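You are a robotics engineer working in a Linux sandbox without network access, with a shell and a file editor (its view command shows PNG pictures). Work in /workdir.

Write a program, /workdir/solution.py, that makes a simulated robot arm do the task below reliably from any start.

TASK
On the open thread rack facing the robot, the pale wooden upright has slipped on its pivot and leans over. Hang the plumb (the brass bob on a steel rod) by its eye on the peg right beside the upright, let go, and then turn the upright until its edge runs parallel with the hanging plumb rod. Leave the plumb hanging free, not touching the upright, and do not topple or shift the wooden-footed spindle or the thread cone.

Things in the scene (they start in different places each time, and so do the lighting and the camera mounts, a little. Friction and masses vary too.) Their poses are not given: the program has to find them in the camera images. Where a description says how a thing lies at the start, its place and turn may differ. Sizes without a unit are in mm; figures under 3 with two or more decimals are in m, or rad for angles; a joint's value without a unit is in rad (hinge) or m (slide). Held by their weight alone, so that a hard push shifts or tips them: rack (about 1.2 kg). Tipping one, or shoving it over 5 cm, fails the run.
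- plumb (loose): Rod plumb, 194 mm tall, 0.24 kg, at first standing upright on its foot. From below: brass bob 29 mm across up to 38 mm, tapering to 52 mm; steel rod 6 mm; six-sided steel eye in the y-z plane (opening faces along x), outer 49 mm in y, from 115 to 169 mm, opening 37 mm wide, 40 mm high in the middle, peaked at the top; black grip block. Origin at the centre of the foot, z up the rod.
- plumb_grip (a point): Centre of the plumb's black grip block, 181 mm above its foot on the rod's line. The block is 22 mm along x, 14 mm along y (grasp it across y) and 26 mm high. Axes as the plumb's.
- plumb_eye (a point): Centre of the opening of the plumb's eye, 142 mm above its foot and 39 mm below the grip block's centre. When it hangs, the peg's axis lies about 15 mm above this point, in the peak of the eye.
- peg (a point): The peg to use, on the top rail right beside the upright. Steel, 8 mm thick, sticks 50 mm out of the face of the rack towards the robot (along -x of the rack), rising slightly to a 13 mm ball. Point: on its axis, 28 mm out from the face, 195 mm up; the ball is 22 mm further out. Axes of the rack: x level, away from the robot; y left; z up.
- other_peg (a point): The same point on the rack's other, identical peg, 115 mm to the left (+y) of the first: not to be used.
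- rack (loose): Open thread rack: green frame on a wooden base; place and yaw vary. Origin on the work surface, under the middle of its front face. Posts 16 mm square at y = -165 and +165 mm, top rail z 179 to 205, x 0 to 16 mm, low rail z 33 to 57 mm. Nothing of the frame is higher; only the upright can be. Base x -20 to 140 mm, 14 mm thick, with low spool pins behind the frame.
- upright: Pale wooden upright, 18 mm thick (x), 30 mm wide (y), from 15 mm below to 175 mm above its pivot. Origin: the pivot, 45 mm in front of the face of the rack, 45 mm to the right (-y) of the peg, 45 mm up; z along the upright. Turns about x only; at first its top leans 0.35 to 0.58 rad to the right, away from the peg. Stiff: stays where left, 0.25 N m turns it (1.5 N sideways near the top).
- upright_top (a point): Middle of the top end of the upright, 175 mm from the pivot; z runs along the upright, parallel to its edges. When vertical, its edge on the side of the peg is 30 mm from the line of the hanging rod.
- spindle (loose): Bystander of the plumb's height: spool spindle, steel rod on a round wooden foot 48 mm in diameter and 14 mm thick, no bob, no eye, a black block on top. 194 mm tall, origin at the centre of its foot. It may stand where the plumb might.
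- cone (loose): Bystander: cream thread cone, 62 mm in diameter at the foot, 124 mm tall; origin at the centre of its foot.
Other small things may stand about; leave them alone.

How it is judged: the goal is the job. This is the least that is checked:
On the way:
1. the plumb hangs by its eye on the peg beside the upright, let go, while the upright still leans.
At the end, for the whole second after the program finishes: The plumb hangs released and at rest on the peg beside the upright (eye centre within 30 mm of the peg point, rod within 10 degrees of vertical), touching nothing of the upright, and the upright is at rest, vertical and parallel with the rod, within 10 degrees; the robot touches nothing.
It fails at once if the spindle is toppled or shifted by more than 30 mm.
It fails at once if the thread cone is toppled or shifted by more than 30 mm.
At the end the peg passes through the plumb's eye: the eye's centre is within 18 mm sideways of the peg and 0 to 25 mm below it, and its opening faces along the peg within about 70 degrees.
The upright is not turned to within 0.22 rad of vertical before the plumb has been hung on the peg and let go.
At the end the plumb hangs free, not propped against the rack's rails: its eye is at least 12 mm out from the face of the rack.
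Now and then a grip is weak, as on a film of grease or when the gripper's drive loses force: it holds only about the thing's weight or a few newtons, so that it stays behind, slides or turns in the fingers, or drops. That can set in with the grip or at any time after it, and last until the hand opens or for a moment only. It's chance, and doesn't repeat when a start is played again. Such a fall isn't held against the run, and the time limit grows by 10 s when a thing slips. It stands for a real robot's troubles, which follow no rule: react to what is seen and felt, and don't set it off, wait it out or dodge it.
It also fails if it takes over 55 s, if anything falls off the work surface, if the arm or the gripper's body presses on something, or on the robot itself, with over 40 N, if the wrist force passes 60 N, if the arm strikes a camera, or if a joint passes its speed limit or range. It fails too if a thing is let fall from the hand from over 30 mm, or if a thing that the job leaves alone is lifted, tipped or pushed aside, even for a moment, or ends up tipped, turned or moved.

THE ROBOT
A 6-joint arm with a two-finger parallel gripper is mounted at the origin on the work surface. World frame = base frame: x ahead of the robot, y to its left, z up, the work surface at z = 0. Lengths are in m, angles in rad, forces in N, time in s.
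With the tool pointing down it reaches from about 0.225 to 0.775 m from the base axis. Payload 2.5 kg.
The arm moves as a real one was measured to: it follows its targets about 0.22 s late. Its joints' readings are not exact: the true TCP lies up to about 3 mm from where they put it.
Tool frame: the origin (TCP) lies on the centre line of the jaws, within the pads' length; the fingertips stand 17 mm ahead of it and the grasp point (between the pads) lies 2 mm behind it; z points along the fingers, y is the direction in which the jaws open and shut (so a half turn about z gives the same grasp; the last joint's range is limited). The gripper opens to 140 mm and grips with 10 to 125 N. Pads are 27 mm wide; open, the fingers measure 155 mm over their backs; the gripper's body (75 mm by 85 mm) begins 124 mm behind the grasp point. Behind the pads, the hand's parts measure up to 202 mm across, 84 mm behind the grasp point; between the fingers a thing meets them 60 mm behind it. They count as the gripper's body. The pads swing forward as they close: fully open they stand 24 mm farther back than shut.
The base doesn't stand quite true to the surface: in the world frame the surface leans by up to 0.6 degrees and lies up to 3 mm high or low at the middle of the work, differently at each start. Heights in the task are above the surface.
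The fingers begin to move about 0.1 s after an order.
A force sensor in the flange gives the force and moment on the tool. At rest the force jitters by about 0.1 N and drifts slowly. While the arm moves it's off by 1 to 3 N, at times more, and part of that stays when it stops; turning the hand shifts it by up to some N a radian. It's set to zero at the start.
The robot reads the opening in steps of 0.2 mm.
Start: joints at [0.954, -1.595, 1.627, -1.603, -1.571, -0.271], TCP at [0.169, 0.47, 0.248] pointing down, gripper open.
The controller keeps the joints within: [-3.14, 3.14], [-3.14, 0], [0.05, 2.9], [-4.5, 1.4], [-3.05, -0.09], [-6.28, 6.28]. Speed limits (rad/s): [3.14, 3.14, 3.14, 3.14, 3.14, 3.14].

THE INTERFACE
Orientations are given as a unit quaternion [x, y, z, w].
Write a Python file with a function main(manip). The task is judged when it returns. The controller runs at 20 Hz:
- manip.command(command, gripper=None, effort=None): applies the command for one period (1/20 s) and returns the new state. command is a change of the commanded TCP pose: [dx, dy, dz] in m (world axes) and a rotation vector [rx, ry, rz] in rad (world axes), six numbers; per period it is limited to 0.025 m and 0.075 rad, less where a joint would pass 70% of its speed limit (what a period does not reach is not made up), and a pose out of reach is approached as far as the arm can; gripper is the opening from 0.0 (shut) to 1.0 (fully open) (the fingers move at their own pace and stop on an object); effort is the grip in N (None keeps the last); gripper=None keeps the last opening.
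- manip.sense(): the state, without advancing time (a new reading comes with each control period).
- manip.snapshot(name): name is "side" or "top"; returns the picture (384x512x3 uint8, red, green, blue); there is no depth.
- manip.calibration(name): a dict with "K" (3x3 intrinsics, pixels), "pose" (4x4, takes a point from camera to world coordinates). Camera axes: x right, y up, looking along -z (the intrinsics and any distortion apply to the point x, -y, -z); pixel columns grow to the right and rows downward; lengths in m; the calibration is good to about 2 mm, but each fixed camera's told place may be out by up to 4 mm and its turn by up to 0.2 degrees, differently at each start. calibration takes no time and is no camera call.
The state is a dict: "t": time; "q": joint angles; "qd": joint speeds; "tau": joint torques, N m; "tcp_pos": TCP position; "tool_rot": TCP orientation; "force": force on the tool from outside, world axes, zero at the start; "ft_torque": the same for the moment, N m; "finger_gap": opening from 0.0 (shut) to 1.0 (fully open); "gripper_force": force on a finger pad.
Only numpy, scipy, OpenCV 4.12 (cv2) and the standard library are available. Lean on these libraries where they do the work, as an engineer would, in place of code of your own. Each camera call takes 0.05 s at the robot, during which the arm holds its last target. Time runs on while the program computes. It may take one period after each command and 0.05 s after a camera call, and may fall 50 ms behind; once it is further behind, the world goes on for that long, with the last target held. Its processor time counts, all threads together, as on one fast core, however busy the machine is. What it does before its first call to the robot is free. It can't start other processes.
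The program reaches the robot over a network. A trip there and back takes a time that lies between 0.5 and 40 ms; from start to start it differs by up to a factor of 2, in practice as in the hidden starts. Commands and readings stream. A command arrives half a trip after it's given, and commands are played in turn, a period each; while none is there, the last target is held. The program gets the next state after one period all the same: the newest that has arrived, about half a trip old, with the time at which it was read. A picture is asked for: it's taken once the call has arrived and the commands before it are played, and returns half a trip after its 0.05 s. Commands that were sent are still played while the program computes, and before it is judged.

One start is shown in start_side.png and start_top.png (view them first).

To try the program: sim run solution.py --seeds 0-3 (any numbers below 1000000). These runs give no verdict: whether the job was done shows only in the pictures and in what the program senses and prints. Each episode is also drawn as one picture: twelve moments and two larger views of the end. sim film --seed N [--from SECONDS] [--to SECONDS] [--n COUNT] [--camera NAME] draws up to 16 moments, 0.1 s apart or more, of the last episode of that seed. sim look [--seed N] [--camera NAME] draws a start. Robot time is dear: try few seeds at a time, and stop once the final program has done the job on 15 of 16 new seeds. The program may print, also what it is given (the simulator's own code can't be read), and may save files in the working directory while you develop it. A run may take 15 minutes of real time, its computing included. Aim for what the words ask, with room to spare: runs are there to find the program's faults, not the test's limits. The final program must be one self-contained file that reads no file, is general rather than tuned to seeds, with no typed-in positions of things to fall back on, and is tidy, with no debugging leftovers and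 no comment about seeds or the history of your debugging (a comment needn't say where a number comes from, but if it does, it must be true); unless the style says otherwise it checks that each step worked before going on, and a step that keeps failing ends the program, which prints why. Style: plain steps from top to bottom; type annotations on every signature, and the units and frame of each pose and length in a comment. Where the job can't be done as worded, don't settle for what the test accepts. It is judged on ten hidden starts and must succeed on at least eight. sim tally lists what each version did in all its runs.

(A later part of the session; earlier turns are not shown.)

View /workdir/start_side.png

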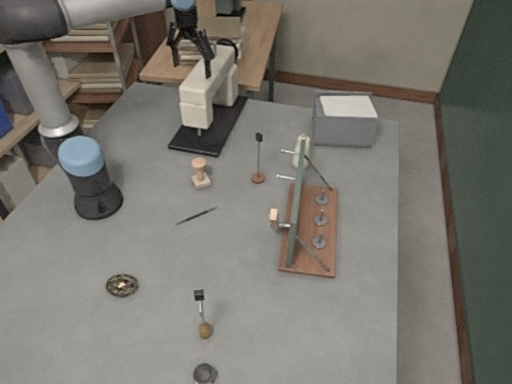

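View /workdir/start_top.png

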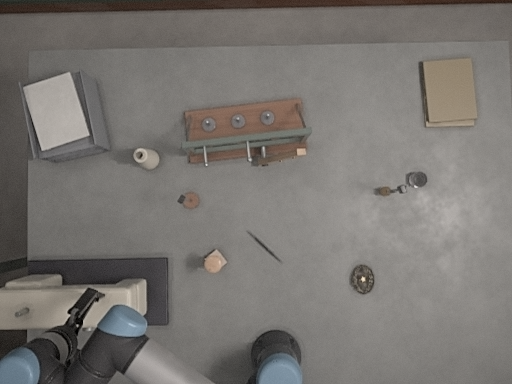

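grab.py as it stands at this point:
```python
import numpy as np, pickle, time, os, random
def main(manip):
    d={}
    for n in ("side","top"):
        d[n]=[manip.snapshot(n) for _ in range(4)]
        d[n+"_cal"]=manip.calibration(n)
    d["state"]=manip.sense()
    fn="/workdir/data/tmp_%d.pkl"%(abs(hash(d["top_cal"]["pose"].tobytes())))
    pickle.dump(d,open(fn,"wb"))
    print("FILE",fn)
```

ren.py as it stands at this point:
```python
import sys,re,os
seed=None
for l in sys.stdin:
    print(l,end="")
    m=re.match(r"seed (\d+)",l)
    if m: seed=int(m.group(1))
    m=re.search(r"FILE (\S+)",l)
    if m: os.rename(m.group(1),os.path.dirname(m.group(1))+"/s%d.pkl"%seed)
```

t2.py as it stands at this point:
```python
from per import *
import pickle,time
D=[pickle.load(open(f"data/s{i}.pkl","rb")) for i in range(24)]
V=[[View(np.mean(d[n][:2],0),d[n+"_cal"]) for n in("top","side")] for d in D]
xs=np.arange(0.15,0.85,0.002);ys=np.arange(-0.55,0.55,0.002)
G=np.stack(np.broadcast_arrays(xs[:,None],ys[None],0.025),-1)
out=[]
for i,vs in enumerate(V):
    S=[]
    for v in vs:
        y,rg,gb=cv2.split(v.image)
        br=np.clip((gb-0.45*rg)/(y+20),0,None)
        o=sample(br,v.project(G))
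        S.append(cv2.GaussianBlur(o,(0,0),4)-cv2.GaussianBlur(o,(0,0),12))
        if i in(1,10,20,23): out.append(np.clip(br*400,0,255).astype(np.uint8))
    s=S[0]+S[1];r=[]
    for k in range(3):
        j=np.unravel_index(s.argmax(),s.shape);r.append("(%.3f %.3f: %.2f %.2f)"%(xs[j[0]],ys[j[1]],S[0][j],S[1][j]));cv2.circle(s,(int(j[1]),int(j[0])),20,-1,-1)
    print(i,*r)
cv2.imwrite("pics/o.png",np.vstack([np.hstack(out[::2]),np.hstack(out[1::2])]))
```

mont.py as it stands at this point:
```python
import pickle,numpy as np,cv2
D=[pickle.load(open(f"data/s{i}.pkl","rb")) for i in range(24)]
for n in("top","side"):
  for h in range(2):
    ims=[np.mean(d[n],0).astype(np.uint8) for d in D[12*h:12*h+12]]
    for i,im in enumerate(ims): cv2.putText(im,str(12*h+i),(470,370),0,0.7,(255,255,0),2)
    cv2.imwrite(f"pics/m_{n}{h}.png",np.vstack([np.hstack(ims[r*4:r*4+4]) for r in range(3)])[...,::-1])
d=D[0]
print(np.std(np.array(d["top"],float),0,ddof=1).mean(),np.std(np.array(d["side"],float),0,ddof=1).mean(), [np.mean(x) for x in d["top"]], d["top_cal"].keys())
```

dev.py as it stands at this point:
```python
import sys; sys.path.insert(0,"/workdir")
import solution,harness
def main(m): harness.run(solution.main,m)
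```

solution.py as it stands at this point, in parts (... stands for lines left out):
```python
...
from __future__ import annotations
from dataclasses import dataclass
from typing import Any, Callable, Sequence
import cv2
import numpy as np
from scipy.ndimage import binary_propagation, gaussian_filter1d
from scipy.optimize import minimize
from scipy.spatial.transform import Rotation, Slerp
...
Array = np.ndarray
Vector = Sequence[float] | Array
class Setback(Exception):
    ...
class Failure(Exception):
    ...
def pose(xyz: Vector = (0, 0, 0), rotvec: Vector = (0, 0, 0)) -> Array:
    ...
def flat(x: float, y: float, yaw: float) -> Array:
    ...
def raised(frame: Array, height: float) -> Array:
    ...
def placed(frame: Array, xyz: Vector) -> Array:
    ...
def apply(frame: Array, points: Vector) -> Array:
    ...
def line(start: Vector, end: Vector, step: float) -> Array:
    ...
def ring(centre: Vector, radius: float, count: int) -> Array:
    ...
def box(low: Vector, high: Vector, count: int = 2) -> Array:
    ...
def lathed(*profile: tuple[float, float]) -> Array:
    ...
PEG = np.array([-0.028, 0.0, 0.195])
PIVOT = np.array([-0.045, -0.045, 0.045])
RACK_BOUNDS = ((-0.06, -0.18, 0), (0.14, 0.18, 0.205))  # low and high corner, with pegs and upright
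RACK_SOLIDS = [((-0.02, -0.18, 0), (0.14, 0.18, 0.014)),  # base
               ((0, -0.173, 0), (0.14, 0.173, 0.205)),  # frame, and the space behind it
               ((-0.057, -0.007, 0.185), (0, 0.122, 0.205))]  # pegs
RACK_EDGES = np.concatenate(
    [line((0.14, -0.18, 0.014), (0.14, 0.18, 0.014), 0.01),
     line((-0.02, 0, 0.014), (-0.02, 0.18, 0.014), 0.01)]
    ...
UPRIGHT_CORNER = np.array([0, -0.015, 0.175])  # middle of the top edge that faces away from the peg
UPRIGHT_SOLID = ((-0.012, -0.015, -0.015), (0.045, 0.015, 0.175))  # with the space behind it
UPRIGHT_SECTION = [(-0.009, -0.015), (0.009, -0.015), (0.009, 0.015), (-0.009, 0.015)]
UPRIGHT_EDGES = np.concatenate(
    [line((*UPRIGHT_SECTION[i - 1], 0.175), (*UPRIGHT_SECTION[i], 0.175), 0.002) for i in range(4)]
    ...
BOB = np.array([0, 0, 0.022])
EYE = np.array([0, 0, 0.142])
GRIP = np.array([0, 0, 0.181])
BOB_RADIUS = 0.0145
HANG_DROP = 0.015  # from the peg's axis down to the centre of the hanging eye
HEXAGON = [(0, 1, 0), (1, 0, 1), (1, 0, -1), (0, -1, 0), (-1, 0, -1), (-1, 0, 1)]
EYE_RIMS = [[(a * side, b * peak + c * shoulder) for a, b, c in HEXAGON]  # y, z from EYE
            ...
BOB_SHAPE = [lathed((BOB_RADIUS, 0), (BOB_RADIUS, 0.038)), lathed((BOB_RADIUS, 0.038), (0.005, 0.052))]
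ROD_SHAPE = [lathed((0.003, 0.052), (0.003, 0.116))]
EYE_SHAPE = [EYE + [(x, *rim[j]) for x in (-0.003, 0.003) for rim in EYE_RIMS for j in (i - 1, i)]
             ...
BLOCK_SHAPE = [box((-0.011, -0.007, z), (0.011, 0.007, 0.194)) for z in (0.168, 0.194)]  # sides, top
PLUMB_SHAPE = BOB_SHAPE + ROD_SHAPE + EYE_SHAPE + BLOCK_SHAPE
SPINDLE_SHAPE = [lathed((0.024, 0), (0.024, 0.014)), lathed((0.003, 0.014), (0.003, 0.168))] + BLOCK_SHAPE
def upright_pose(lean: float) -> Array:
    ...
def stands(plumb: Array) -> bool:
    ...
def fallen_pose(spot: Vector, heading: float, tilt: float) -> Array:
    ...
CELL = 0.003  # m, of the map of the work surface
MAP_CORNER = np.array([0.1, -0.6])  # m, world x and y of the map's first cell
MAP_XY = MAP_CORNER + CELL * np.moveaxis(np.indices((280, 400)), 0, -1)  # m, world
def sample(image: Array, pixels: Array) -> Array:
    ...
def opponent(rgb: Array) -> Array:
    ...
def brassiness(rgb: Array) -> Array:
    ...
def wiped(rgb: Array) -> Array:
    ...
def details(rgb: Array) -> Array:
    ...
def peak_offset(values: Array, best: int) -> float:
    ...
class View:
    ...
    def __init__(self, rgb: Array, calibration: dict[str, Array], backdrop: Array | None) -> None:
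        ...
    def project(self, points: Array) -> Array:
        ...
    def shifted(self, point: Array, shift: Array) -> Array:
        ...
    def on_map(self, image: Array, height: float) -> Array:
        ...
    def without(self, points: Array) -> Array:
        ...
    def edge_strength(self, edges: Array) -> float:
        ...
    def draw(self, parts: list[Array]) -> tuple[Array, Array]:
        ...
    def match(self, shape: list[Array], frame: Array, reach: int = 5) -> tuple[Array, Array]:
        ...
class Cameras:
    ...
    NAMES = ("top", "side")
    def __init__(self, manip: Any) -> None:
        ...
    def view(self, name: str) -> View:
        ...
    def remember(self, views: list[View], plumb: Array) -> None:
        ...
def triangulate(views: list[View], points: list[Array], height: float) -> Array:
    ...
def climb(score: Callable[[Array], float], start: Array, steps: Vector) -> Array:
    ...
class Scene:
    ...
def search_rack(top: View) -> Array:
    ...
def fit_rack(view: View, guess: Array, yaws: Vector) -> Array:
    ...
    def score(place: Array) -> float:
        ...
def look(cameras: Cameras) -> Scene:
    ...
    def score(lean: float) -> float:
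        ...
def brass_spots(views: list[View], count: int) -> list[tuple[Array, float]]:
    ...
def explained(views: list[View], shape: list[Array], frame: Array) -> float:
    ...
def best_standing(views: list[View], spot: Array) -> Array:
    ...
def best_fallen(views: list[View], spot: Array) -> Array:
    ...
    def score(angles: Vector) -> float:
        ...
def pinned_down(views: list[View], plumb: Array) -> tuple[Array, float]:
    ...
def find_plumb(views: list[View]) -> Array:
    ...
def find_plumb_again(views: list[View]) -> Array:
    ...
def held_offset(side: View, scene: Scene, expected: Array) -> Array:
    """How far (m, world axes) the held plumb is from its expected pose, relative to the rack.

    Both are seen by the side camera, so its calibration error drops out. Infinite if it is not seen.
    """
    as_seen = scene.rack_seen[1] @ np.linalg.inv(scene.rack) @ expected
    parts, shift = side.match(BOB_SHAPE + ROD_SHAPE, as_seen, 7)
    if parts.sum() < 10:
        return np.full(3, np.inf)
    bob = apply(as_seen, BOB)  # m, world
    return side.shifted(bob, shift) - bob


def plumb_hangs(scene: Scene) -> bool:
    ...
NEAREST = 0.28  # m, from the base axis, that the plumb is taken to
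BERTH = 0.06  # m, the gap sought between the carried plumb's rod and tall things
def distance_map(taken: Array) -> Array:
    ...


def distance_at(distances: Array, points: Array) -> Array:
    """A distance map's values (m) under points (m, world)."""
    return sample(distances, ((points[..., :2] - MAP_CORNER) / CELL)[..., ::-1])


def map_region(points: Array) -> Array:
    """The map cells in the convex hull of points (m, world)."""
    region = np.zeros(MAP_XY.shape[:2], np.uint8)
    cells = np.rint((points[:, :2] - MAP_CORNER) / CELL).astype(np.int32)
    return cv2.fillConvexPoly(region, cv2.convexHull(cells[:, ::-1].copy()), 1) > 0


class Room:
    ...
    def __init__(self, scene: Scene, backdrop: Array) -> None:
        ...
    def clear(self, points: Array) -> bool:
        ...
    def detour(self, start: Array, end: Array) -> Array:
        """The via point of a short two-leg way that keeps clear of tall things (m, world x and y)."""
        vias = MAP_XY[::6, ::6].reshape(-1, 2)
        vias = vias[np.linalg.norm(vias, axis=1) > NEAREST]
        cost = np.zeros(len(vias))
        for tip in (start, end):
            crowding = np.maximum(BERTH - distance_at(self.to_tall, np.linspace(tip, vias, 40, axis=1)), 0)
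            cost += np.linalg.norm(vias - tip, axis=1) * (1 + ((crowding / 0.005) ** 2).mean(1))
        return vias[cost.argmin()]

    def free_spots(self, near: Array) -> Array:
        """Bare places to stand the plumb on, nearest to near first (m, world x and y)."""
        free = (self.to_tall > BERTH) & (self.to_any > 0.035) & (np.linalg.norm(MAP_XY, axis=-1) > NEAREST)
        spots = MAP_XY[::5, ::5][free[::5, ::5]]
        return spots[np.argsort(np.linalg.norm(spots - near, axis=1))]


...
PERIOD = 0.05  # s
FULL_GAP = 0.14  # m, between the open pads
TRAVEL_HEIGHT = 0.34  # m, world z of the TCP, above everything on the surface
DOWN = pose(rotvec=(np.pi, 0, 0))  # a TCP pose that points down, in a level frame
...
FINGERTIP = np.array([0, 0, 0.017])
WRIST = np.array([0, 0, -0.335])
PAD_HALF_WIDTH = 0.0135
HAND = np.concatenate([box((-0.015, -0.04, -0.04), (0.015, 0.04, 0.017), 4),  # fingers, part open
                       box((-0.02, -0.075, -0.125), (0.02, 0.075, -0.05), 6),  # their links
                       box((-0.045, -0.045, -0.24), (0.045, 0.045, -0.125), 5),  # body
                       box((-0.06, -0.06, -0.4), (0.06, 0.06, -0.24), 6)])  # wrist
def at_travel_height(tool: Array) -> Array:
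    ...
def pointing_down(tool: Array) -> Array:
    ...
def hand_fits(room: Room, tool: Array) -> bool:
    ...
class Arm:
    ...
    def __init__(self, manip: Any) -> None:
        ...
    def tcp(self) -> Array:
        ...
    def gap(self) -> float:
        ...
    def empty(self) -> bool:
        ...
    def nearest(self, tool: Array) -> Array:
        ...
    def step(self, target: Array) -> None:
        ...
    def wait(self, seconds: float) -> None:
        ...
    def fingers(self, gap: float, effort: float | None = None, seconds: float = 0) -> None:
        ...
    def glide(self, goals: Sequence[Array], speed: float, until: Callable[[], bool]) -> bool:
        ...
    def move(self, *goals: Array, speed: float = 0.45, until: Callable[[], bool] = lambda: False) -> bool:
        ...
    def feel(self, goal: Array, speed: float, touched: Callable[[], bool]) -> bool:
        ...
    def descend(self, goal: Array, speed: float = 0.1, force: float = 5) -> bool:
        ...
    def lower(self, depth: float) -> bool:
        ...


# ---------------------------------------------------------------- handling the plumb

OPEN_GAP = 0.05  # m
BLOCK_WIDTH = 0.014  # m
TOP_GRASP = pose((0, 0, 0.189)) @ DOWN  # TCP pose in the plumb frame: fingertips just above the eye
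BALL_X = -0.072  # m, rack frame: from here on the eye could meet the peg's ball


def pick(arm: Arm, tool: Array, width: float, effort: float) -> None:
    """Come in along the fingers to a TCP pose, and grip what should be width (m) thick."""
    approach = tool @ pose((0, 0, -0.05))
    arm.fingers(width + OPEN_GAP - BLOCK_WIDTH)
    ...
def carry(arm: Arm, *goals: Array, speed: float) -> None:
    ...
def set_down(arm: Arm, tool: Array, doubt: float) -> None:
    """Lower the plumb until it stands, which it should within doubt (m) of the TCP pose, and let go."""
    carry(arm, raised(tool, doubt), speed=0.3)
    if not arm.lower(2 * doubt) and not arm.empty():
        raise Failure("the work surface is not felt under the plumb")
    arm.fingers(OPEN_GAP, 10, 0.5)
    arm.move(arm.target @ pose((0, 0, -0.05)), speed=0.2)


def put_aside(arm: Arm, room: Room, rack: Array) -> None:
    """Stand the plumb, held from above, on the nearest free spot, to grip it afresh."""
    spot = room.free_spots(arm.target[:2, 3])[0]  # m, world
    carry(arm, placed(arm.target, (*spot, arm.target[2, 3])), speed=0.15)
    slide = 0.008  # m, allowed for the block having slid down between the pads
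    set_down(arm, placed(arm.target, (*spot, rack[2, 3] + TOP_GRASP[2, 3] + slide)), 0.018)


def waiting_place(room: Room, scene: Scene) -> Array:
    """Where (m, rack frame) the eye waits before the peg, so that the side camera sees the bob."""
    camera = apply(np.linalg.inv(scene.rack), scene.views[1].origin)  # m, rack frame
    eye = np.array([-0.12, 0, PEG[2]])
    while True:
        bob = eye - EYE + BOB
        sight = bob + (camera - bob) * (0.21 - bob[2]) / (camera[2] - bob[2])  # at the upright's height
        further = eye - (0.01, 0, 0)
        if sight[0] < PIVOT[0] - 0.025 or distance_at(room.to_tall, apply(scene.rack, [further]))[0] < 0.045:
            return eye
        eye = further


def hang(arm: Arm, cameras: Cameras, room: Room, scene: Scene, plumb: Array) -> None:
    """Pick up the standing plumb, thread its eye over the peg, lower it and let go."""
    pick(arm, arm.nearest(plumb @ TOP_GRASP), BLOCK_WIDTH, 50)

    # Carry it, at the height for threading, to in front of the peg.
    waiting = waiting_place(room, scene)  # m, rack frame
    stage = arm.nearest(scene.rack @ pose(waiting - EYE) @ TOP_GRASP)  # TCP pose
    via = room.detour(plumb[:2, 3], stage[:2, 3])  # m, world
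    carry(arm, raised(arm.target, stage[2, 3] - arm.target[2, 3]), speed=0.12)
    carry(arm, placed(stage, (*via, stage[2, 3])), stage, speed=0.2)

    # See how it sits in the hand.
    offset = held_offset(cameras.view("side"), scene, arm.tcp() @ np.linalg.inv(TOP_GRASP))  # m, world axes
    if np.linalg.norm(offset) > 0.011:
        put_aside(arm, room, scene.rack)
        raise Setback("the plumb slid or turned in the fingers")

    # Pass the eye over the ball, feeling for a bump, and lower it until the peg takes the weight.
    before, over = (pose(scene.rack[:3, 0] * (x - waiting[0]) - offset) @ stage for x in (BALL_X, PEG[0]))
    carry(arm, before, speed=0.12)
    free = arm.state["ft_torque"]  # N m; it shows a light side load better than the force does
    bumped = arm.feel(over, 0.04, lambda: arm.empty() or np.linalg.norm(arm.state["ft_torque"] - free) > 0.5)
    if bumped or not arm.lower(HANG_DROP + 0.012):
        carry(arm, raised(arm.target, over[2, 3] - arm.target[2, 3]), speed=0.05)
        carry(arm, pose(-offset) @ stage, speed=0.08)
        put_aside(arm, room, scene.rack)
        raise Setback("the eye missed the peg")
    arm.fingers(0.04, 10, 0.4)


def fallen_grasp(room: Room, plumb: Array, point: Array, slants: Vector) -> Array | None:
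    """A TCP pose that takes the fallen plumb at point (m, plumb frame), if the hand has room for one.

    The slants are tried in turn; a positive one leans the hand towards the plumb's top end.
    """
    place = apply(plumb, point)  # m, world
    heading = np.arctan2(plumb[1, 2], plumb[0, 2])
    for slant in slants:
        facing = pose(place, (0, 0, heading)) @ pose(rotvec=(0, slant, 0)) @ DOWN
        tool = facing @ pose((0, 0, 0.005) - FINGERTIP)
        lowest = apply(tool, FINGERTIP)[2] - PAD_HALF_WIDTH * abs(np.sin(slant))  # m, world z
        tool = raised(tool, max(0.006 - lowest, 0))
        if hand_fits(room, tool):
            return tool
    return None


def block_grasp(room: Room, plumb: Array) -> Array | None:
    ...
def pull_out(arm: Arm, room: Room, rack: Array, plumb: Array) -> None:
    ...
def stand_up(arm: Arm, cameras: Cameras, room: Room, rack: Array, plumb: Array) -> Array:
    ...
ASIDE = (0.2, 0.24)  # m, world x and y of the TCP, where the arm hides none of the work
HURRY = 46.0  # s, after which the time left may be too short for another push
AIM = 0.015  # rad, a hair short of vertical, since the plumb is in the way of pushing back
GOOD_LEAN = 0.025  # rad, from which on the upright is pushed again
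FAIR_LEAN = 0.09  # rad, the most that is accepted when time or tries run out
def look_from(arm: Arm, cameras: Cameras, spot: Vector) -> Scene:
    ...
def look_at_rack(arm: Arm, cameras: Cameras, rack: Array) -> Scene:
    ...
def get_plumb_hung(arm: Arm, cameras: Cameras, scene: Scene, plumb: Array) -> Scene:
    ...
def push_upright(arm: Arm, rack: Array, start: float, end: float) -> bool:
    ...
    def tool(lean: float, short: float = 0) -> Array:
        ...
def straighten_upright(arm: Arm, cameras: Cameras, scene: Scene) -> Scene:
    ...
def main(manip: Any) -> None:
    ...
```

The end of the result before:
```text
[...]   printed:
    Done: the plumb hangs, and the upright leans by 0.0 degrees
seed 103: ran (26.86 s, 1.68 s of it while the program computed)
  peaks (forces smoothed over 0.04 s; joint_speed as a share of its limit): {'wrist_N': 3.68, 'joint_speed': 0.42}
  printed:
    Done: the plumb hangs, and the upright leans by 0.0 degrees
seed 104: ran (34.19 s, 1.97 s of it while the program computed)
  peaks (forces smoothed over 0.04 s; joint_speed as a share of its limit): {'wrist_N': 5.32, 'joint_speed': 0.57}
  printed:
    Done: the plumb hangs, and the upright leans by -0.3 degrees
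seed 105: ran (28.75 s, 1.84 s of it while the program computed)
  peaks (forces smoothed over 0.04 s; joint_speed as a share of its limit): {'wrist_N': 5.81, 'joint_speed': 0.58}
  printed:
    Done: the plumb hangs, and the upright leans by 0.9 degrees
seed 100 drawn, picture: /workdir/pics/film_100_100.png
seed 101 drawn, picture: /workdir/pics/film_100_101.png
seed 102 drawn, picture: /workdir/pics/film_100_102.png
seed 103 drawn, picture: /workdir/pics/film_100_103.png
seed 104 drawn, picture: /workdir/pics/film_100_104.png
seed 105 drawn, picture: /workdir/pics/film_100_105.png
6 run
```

```bash
cd /workdir; cat > endm.py <<'E'
import cv2,sys,numpy as np,glob,os
T=[]
for s in sys.argv[1:]:
    f=max(glob.glob(f"pics/film_*_{s}.png"),key=os.path.getmtime);im=cv2.imread(f)[675:]
    a=np.hstack([im[60:380,110:510],im[110:430,740:1060]]);a=cv2.resize(a,None,fx=1.35,fy=1.35,interpolation=cv2.INTER_CUBIC);cv2.putText(a,s,(5,25),0,.9,(0,255,255),2);T.append(a)
if len(T)%2:T.append(T[0]*0)
cv2.imwrite("pics/o.png",np.vstack([np.hstack(T[r:r+2]) for r in range(0,len(T),2)]))
E
python3 endm.py 100 101 102 103 104 105; sim film --seed 100 --from 6 --to 16 --n 12
```

View /workdir/pics/o.png

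View /workdir/pics/part_5_100.png

```text
picture: /workdir/pics/part_5_100.png
```

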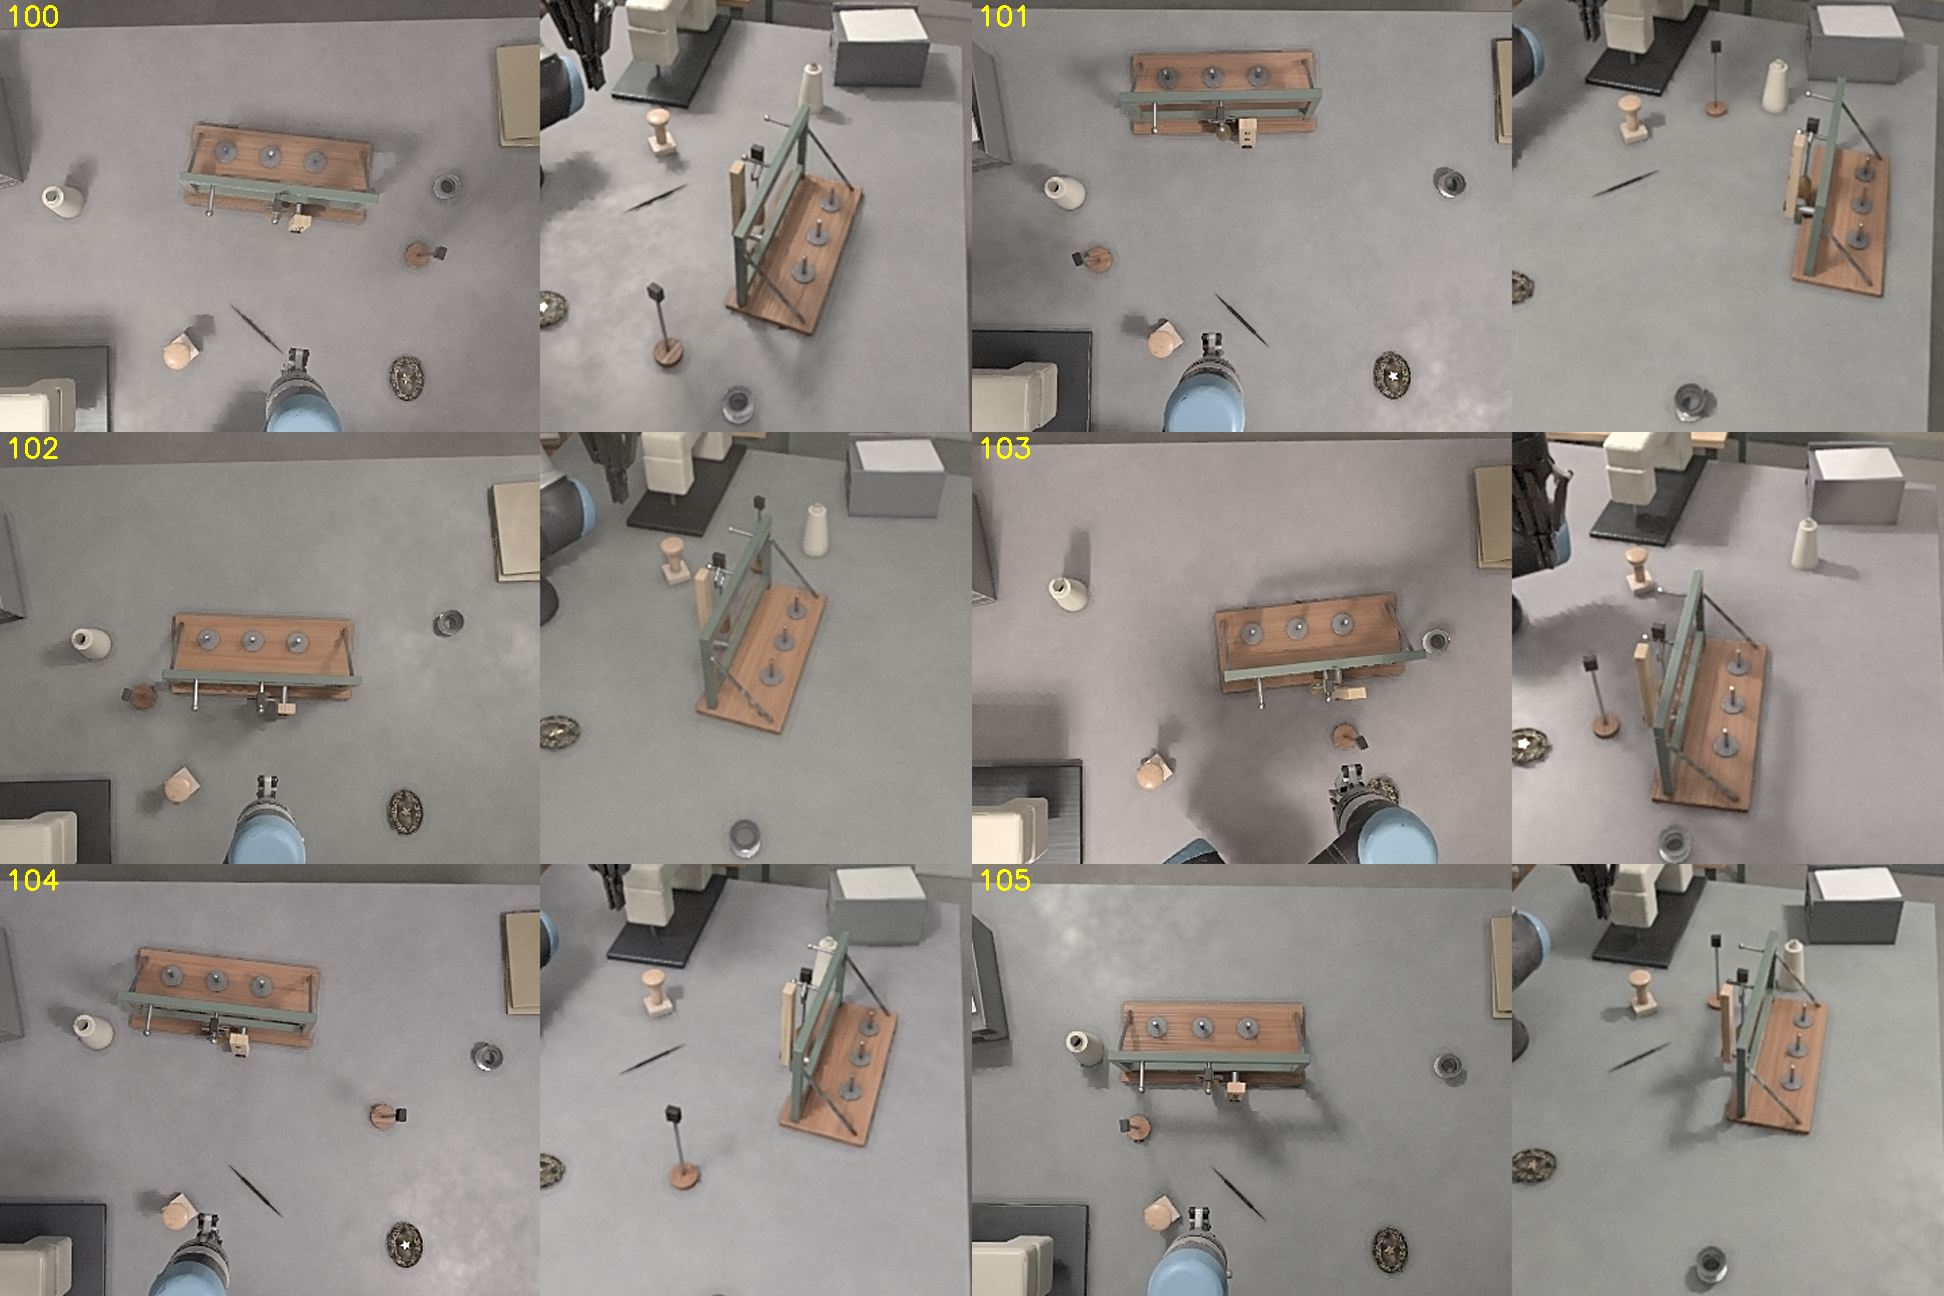

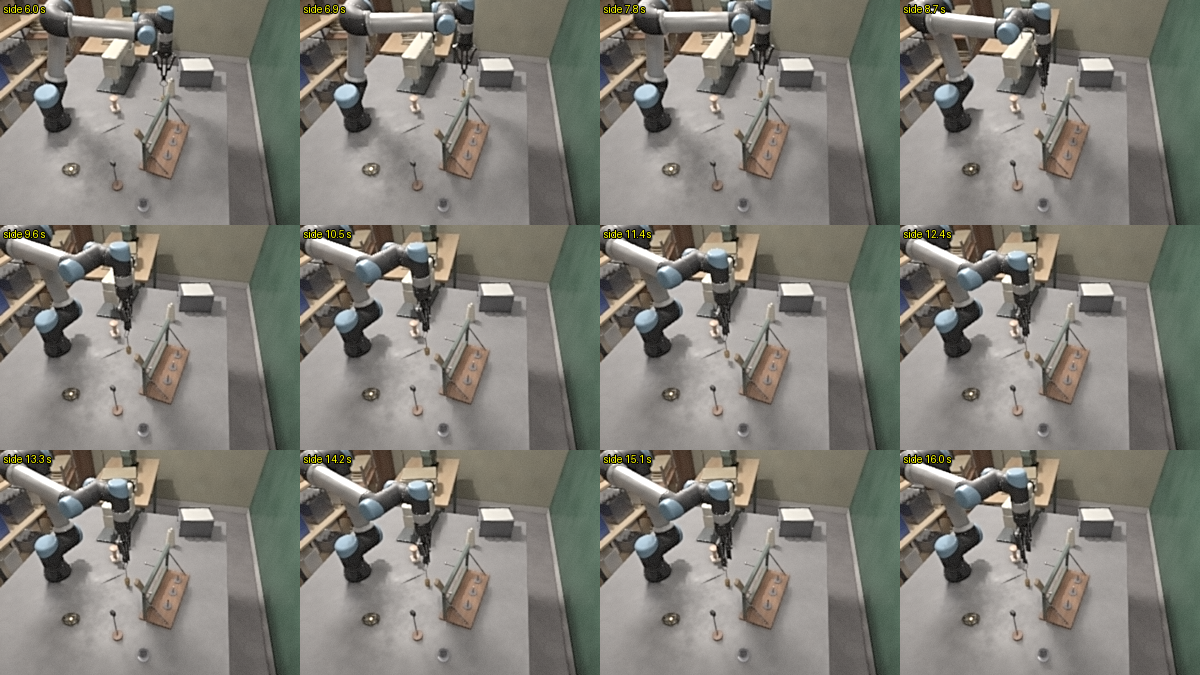

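```bash
cd /workdir; sim run grab.py --seeds 100-105 | python3 ren.py | tail -1; sed -i 's/import solution,harness/import solution_dev as solution,harness/' dev.py; sim run dev.py --seeds 100 | python3 ren.py | head -14; python3 t9.py 100; cat > t14.py <<'E'
import solution as S,pickle,numpy as np,cv2
class M:
    def __init__(s,d): s.d=d;s.k=0
    def snapshot(s,n): s.k+=1;return s.d[n][s.k%2]
    def calibration(s,n): return s.d[n+"_cal"]
out={}
for i in [*range(64),*range(100,106)]:
    c=S.Cameras(M(pickle.load(open(f"data/s{i}.pkl","rb"))));sc=S.look(c);p=S.find_plumb(sc.views);c.remember(sc.views,p);room=S.Room(sc,c.backdrops["top"])
    top=sc.views[0];b,r,y=cv2.split(top.on_map(top.colour,.014));w=cv2.blur((r/(b+20)>.2).astype(np.float32),(11,11));w[(room.to_bystander>0)|(S.MAP_XY[...,0]<.345)|(S.MAP_XY[...,0]>.62)]=0
    sp=S.MAP_XY[w>=w.max()-.02].mean(0);inv=np.linalg.inv(sc.rack)
    for v in sc.views: v.detail=v.brass=v.colour=v.rgb=None
    out[i]=(sc,p,room,sp)
pickle.dump(out,open("rooms.pkl","wb"))
L=[(i,S.apply(np.linalg.inv(sc.rack),[*sp,0])[:2],S.apply(np.linalg.inv(sc.rack),p[:3,3])[:2]) for i,(sc,p,room,sp) in out.items()]
for k,n in((1,"spindle"),(2,"plumb")):
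    print(n,[(l[0],(l[k]*1000).round().astype(int).tolist()) for l in sorted(L,key=lambda l:np.linalg.norm(l[k]-[-.08,-.03]))[:10]])
E
OPENBLAS_NUM_THREADS=1 python3 t14.py
```

View /workdir/pics/o.png

```text
6 run
seed 100: ran (50.0 s, 3.38 s of it while the program computed)
  peaks (forces smoothed over 0.04 s; joint_speed as a share of its limit): {'wrist_N': 17.19, 'joint_speed': 0.49}
  printed:
    9.99 stage [ 0.4361 -0.0018  0.2417] [ 2.3  5.5 -2.4] gap 11.5 gf 50
    held [49.5 31.9 13.2] [-4.84 -0.06]
    offset [-13.4  -3.9   1.3]
    16.2 s: the plumb slid or turned in the fingers
    hangs 6.9 [-6.42  7.  ]
    again [0.418 0.   ] [21.6, 3.7] [[0.0, 0.0, 1.0], [0.419, -0.004, 0.0]]
    24.77 stage [ 0.4355 -0.0019  0.2415] [ 2.8  5.6 -2.4] gap 10.8 gf 56
    held [45.3 31.6 15.8] [-1.12  1.85]
    offset [-2.2 -4.8 -3.4]
    27.96 threaded False [ 0.5484 -0.0121  0.2448] [ 2.5  5.7 -2.8] gap 10.8 gf 56
    29.91 lowered 13.5 [ 0.5497 -0.0118  0.2316] [4.2 6.7 1.2] gap 11.0 gf 56
100 [-13.2  -3.6   1.5] 0.001
100 [-2.8 -5.7 -4. ] 0.001
spindle [(103, [-124, -40]), (39, [-115, -130]), (45, [-88, -167]), (38, [-160, -145]), (58, [-88, -174]), (49, [-138, 115]), (62, [-128, -184]), (12, [-176, 105]), (13, [-185, 100]), (63, [-145, 124])]
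plumb [(29, [-105, -92]), (60, [-160, -35]), (46, [-166, -70]), (3, [-125, -151]), (31, [-178, -138]), (28, [-141, -170]), (0, [-197, -130]), (57, [-198, 79]), (104, [-218, 64]), (32, [-172, 110])]
```

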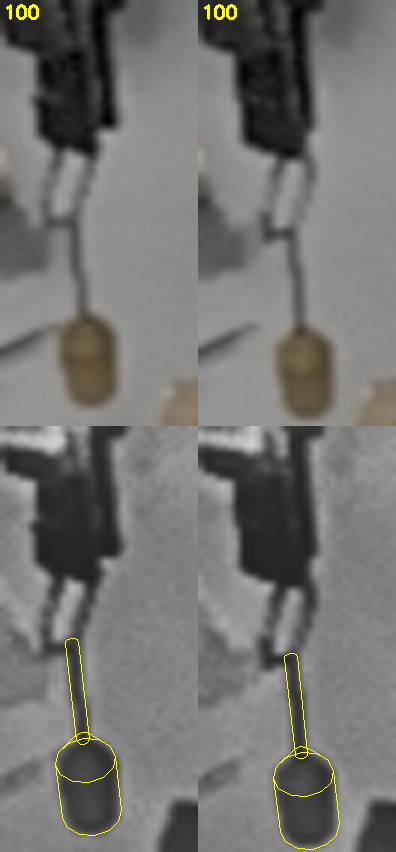

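```bash
cd /workdir; python3 - <<'E'
s=open("solution.py").read()
def rep(a,b,n=1):
    global s
    assert s.count(a)==n,(a,s.count(a))
    s=s.replace(a,b)
def between(a,b,new):
    global s
    i=s.index(a);j=s.index(b,i);s=s[:i]+new+s[j:]
rep('''def map_region(''','''def way_cost(distances: Array, starts: Array, end: Array) -> Array:
    """The lengths (m) of straight ways from starts to end (m, world), inflated where they pass close to things."""
    crowding = np.maximum(BERTH - distance_at(distances, np.linspace(starts, end, 40, axis=1)), 0)
    return np.linalg.norm(starts - end, axis=1) * (1 + ((crowding / 0.01) ** 4).mean(1))


def map_region(''')
rep("The lengths (m) of straight ways from starts to end (m, world), inflated where they pass close to things.","The lengths (m) of straight ways from starts to end (m, world), inflated near things.")
between("        cost = np.zeros(len(vias))","    def free_spots",'''        return vias[np.argmin(way_cost(self.to_tall, vias, start) + way_cost(self.to_tall, vias, end))]

''')
rep("BALL_X = -0.072  # m, rack frame: from here on the eye could meet the peg's ball","BEFORE_PEG = np.array([-0.072, 0, PEG[2]])  # m, rack frame: where the eye is just short of the peg's ball")
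between("def waiting_place","def hang(",'''def waiting_place(room: Room, scene: Scene) -> Array:
    """A place (m, rack frame) for the eye near the peg, clear of things, with the bob in the side camera's sight."""
    places = np.array([(x, y, PEG[2]) for x in np.arange(-0.18, -0.085, 0.01) for y in np.arange(-0.1, 0.11, 0.02)])
    bobs = apply(scene.rack, places - EYE + BOB)  # m, world
    sights = np.linspace(bobs, 0.75 * bobs + 0.25 * scene.views[1].origin, 30, axis=1)  # m, world
    hidden = np.array([not room.clear(sight) for sight in sights])
    cramped = np.maximum(BERTH - distance_at(room.to_tall, bobs), 0)
    way_in = way_cost(room.to_bystander, bobs[:, :2], apply(scene.rack, BEFORE_PEG)[:2])
    return places[np.argmin(way_in + 5 * cramped + 0.3 * hidden)]


''')
between("    # Carry it, at the height","def fallen_grasp",'''    def tool(eye: Array) -> Array:
        """The TCP pose that holds the eye at a place (m, rack frame), its opening along the peg."""
        return arm.nearest(scene.rack @ pose(eye - EYE) @ TOP_GRASP)

    pick(arm, arm.nearest(plumb @ TOP_GRASP), BLOCK_WIDTH, 50)

    # Carry it, at the height for threading, to near the peg.
    waiting = tool(waiting_place(room, scene))
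    via = room.detour(plumb[:2, 3], waiting[:2, 3])  # m, world
    carry(arm, raised(arm.target, waiting[2, 3] - arm.target[2, 3]), speed=0.12)
    carry(arm, placed(waiting, (*via, waiting[2, 3])), waiting, speed=0.2)

    # See how it sits in the hand. There is more leeway along the peg than across it.
    offset = held_offset(cameras.view("side"), scene, arm.tcp() @ np.linalg.inv(TOP_GRASP))  # m, world axes
    if offset is None or abs(offset @ scene.rack[:3, 0]) > 0.015 or np.linalg.norm(offset @ scene.rack[:3, 1:3]) > 0.011:
        put_aside(arm, room, scene.rack)
        raise Setback("the plumb is not where it should be in the fingers")

    # Pass the eye over the ball, feeling for a bump, and lower it until the peg takes the weight.
    before, over = (pose(-offset) @ tool(eye) for eye in (BEFORE_PEG, PEG))
    carry(arm, before, speed=0.12)
    free = arm.state["ft_torque"]  # N m; it shows a light side load better than the force does
    bumped = arm.feel(over, 0.04, lambda: arm.empty() or np.linalg.norm(arm.state["ft_torque"] - free) > 0.5)
    if bumped or not arm.lower(HANG_DROP + 0.012):
        carry(arm, raised(arm.target, over[2, 3] - arm.target[2, 3]), speed=0.05)
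        carry(arm, before, waiting, speed=0.08)
        put_aside(arm, room, scene.rack)
        raise Setback("the eye missed the peg")
    arm.fingers(0.04, 10, 0.4)


''')
rep('''let go."""
    pick(arm, arm.nearest(plumb @ TOP_GRASP), BLOCK_WIDTH, 50)

    def tool''','''let go."""
    def tool''')
rep('''    offset = held_offset(cameras.view("side"), scene, arm.tcp() @ np.linalg.inv(TOP_GRASP))  # m, world axes
    if offset is None or abs(offset @ scene.rack[:3, 0]) > 0.015 or np.linalg.norm(offset @ scene.rack[:3, 1:3]) > 0.011:
''','''    offset = held_offset(cameras.view("side"), scene, arm.tcp() @ np.linalg.inv(TOP_GRASP))  # m, rack axes
    if abs(offset[0]) > 0.015 or np.linalg.norm(offset[1:]) > 0.011:
''')
rep("(pose(-offset) @ tool(eye) for eye in (BEFORE_PEG, PEG))","tool(BEFORE_PEG - offset), tool(PEG - offset)")
rep("How far (m, world axes) the held plumb is from its expected pose, relative to the rack.","How far (m, rack axes) the held plumb is from its expected pose, relative to the rack.")
rep("    return side.shifted(bob, shift) - bob","    return (side.shifted(bob, shift) - bob) @ scene.rack[:3, :3]")
rep("A place (m, rack frame) for the eye near the peg, clear of things, with the bob in the side camera's sight.","Where (m, rack frame) the eye can wait: near the peg, clear of things, the bob in the side view.")
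rep('''for x in np.arange(-0.18, -0.085, 0.01) for y in np.arange(-0.1, 0.11, 0.02)])''','''for x in np.arange(-0.18, -0.085, 0.01)
                       for y in np.arange(-0.1, 0.11, 0.02)])''')
open("solution.py","w").write(s)
E
awk 'length>110{print FILENAME":"FNR": "length}' solution.py
cat > t15.py <<'E'
import solution as S,pickle,numpy as np,cv2,copy
R=pickle.load(open("rooms.pkl","rb"))
def ev(sc,p,room,sp):
    w=S.waiting_place(room,sc);W=S.apply(sc.rack,w)[:2];v=room.detour(p[:2,3],W);B=S.apply(sc.rack,S.BEFORE_PEG)[:2]
    a=np.vstack([np.linspace(p[:2,3],v,60),np.linspace(v,W,60)]);b=np.linspace(W,B,30)
    bob=S.apply(sc.rack,w-S.EYE+S.BOB);hid=not room.clear(np.linspace(bob,.75*bob+.25*sc.views[1].origin,30))
    l=S.apply(np.linalg.inv(sc.rack),np.c_[a,0*a[:,0]]);dr=np.hypot(np.maximum(-.06-l[:,0],0),np.maximum(abs(l[:,1])-.18,0)).min()
    mm=lambda x:int(round(x*1000))
    return dict(w=(mm(w[0]),mm(w[1])),hid=hid,spA=mm(np.linalg.norm(a-sp,axis=1).min()),spB=mm(np.linalg.norm(b-sp,axis=1).min()),by=mm(S.distance_at(room.to_bystander,np.vstack([a,b])).min()),rack=mm(dr),r=mm(np.linalg.norm(a,axis=1).min()),L=mm(np.linalg.norm(np.diff(a,axis=0),axis=1).sum()),fit=bool(S.hand_fits(room,p@S.TOP_GRASP)))
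ws=[]
for i,x in R.items():
    e=ev(*x);ws.append(e["w"])
    if e["hid"] or e["by"]<55 or e["rack"]<50 or not e["fit"] or e["w"][1]: print(i,e)
import collections;print(collections.Counter(ws))
print("synthetic")
for i in (103,12):
  sc,p,room,sp0=R[i]
  for x in(-.11,-.14):
    for y in(-.06,-.03,0,.03,.06):
        sp=S.apply(sc.rack,(x,y,0))[:2];r=copy.copy(room);old=np.linalg.norm(S.MAP_XY-sp0,axis=-1)<.04;disc=np.linalg.norm(S.MAP_XY-sp,axis=-1)<.026
        r.to_bystander=S.distance_map((room.to_bystander==0)&~old|disc);r.to_tall=S.distance_map((room.to_tall==0)&~old|disc);print(i,x,y,ev(sc,p,r,sp))
E
python3 t15.py
```

```text
3 {'w': (-120, -20), 'hid': False, 'spA': 398, 'spB': 397, 'by': 259, 'rack': 60, 'r': 566, 'L': 131, 'fit': True}
16 {'w': (-130, -20), 'hid': False, 'spA': 209, 'spB': 185, 'by': 119, 'rack': 45, 'r': 353, 'L': 266, 'fit': True}
17 {'w': (-120, 20), 'hid': False, 'spA': 314, 'spB': 314, 'by': 190, 'rack': 60, 'r': 545, 'L': 221, 'fit': True}
20 {'w': (-120, 0), 'hid': False, 'spA': 265, 'spB': 250, 'by': 48, 'rack': 52, 'r': 370, 'L': 342, 'fit': True}
27 {'w': (-120, 20), 'hid': False, 'spA': 220, 'spB': 220, 'by': 191, 'rack': 60, 'r': 526, 'L': 308, 'fit': True}
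29 {'w': (-120, 0), 'hid': False, 'spA': 265, 'spB': 265, 'by': 232, 'rack': 45, 'r': 476, 'L': 107, 'fit': False}
32 {'w': (-120, 20), 'hid': False, 'spA': 375, 'spB': 357, 'by': 109, 'rack': 60, 'r': 481, 'L': 104, 'fit': True}
40 {'w': (-130, -20), 'hid': False, 'spA': 271, 'spB': 271, 'by': 104, 'rack': 70, 'r': 413, 'L': 211, 'fit': True}
42 {'w': (-120, 0), 'hid': False, 'spA': 418, 'spB': 409, 'by': 116, 'rack': 48, 'r': 383, 'L': 441, 'fit': True}
52 {'w': (-120, -40), 'hid': False, 'spA': 262, 'spB': 225, 'by': 157, 'rack': 57, 'r': 404, 'L': 300, 'fit': True}
53 {'w': (-120, 0), 'hid': False, 'spA': 325, 'spB': 325, 'by': 46, 'rack': 60, 'r': 555, 'L': 206, 'fit': True}
54 {'w': (-120, -20), 'hid': False, 'spA': 206, 'spB': 206, 'by': 88, 'rack': 60, 'r': 455, 'L': 388, 'fit': True}
57 {'w': (-120, 20), 'hid': False, 'spA': 354, 'spB': 354, 'by': 164, 'rack': 60, 'r': 507, 'L': 98, 'fit': True}
58 {'w': (-120, -20), 'hid': False, 'spA': 157, 'spB': 157, 'by': 83, 'rack': 60, 'r': 427, 'L': 382, 'fit': True}
100 {'w': (-120, 20), 'hid': False, 'spA': 316, 'spB': 293, 'by': 78, 'rack': 58, 'r': 459, 'L': 317, 'fit': True}
102 {'w': (-120, 20), 'hid': False, 'spA': 237, 'spB': 237, 'by': 98, 'rack': 52, 'r': 360, 'L': 426, 'fit': True}
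103 {'w': (-120, 100), 'hid': False, 'spA': 140, 'spB': 66, 'by': 42, 'rack': 57, 'r': 336, 'L': 251, 'fit': True}
Counter({(-120, 0): 54, (-120, 20): 6, (-120, -20): 3, (-130, -20): 2, (-130, 0): 2, (-140, 0): 1, (-120, -40): 1, (-120, 100): 1})
synthetic
103 -0.11 -0.06 {'w': (-120, 60), 'hid': False, 'spA': 120, 'spB': 71, 'by': 46, 'rack': 57, 'r': 337, 'L': 291, 'fit': True}
103 -0.11 -0.03 {'w': (-90, 60), 'hid': False, 'spA': 92, 'spB': 48, 'by': 23, 'rack': 30, 'r': 308, 'L': 362, 'fit': True}
103 -0.11 0 {'w': (-90, 0), 'hid': True, 'spA': 20, 'spB': 20, 'by': 0, 'rack': 30, 'r': 335, 'L': 352, 'fit': True}
103 -0.11 0.03 {'w': (-90, -100), 'hid': False, 'spA': 86, 'spB': 48, 'by': 22, 'rack': 30, 'r': 289, 'L': 555, 'fit': True}
103 -0.11 0.06 {'w': (-120, -60), 'hid': False, 'spA': 75, 'spB': 71, 'by': 45, 'rack': 60, 'r': 286, 'L': 466, 'fit': True}
103 -0.14 -0.06 {'w': (-120, 20), 'hid': False, 'spA': 82, 'spB': 82, 'by': 57, 'rack': 56, 'r': 337, 'L': 331, 'fit': True}
103 -0.14 -0.03 {'w': (-120, 80), 'hid': False, 'spA': 112, 'spB': 74, 'by': 48, 'rack': 57, 'r': 337, 'L': 271, 'fit': True}
103 -0.14 0 {'w': (-90, -100), 'hid': False, 'spA': 65, 'spB': 67, 'by': 39, 'rack': 30, 'r': 295, 'L': 564, 'fit': True}
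103 -0.14 0.03 {'w': (-120, -100), 'hid': False, 'spA': 73, 'spB': 74, 'by': 42, 'rack': 60, 'r': 275, 'L': 553, 'fit': True}
103 -0.14 0.06 {'w': (-120, -40), 'hid': False, 'spA': 58, 'spB': 90, 'by': 32, 'rack': 60, 'r': 275, 'L': 527, 'fit': True}
12 -0.11 -0.06 {'w': (-120, 100), 'hid': False, 'spA': 84, 'spB': 71, 'by': 46, 'rack': 55, 'r': 371, 'L': 516, 'fit': True}
12 -0.11 -0.03 {'w': (-90, 80), 'hid': False, 'spA': 81, 'spB': 48, 'by': 23, 'rack': 30, 'r': 349, 'L': 577, 'fit': True}
12 -0.11 0 {'w': (-90, -100), 'hid': False, 'spA': 102, 'spB': 37, 'by': 12, 'rack': 30, 'r': 406, 'L': 339, 'fit': True}
12 -0.11 0.03 {'w': (-90, -100), 'hid': False, 'spA': 132, 'spB': 48, 'by': 24, 'rack': 30, 'r': 406, 'L': 339, 'fit': True}
12 -0.11 0.06 {'w': (-120, -40), 'hid': False, 'spA': 100, 'spB': 71, 'by': 45, 'rack': 54, 'r': 464, 'L': 303, 'fit': True}
12 -0.14 -0.06 {'w': (-120, 20), 'hid': False, 'spA': 69, 'spB': 82, 'by': 44, 'rack': 52, 'r': 332, 'L': 552, 'fit': True}
12 -0.14 -0.03 {'w': (-120, 80), 'hid': False, 'spA': 76, 'spB': 74, 'by': 48, 'rack': 59, 'r': 310, 'L': 605, 'fit': True}
12 -0.14 0 {'w': (-90, -100), 'hid': False, 'spA': 111, 'spB': 67, 'by': 41, 'rack': 30, 'r': 406, 'L': 339, 'fit': True}
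12 -0.14 0.03 {'w': (-120, -100), 'hid': False, 'spA': 132, 'spB': 74, 'by': 49, 'rack': 54, 'r': 480, 'L': 233, 'fit': True}
12 -0.14 0.06 {'w': (-120, -20), 'hid': False, 'spA': 82, 'spB': 82, 'by': 56, 'rack': 54, 'r': 464, 'L': 323, 'fit': True}
```

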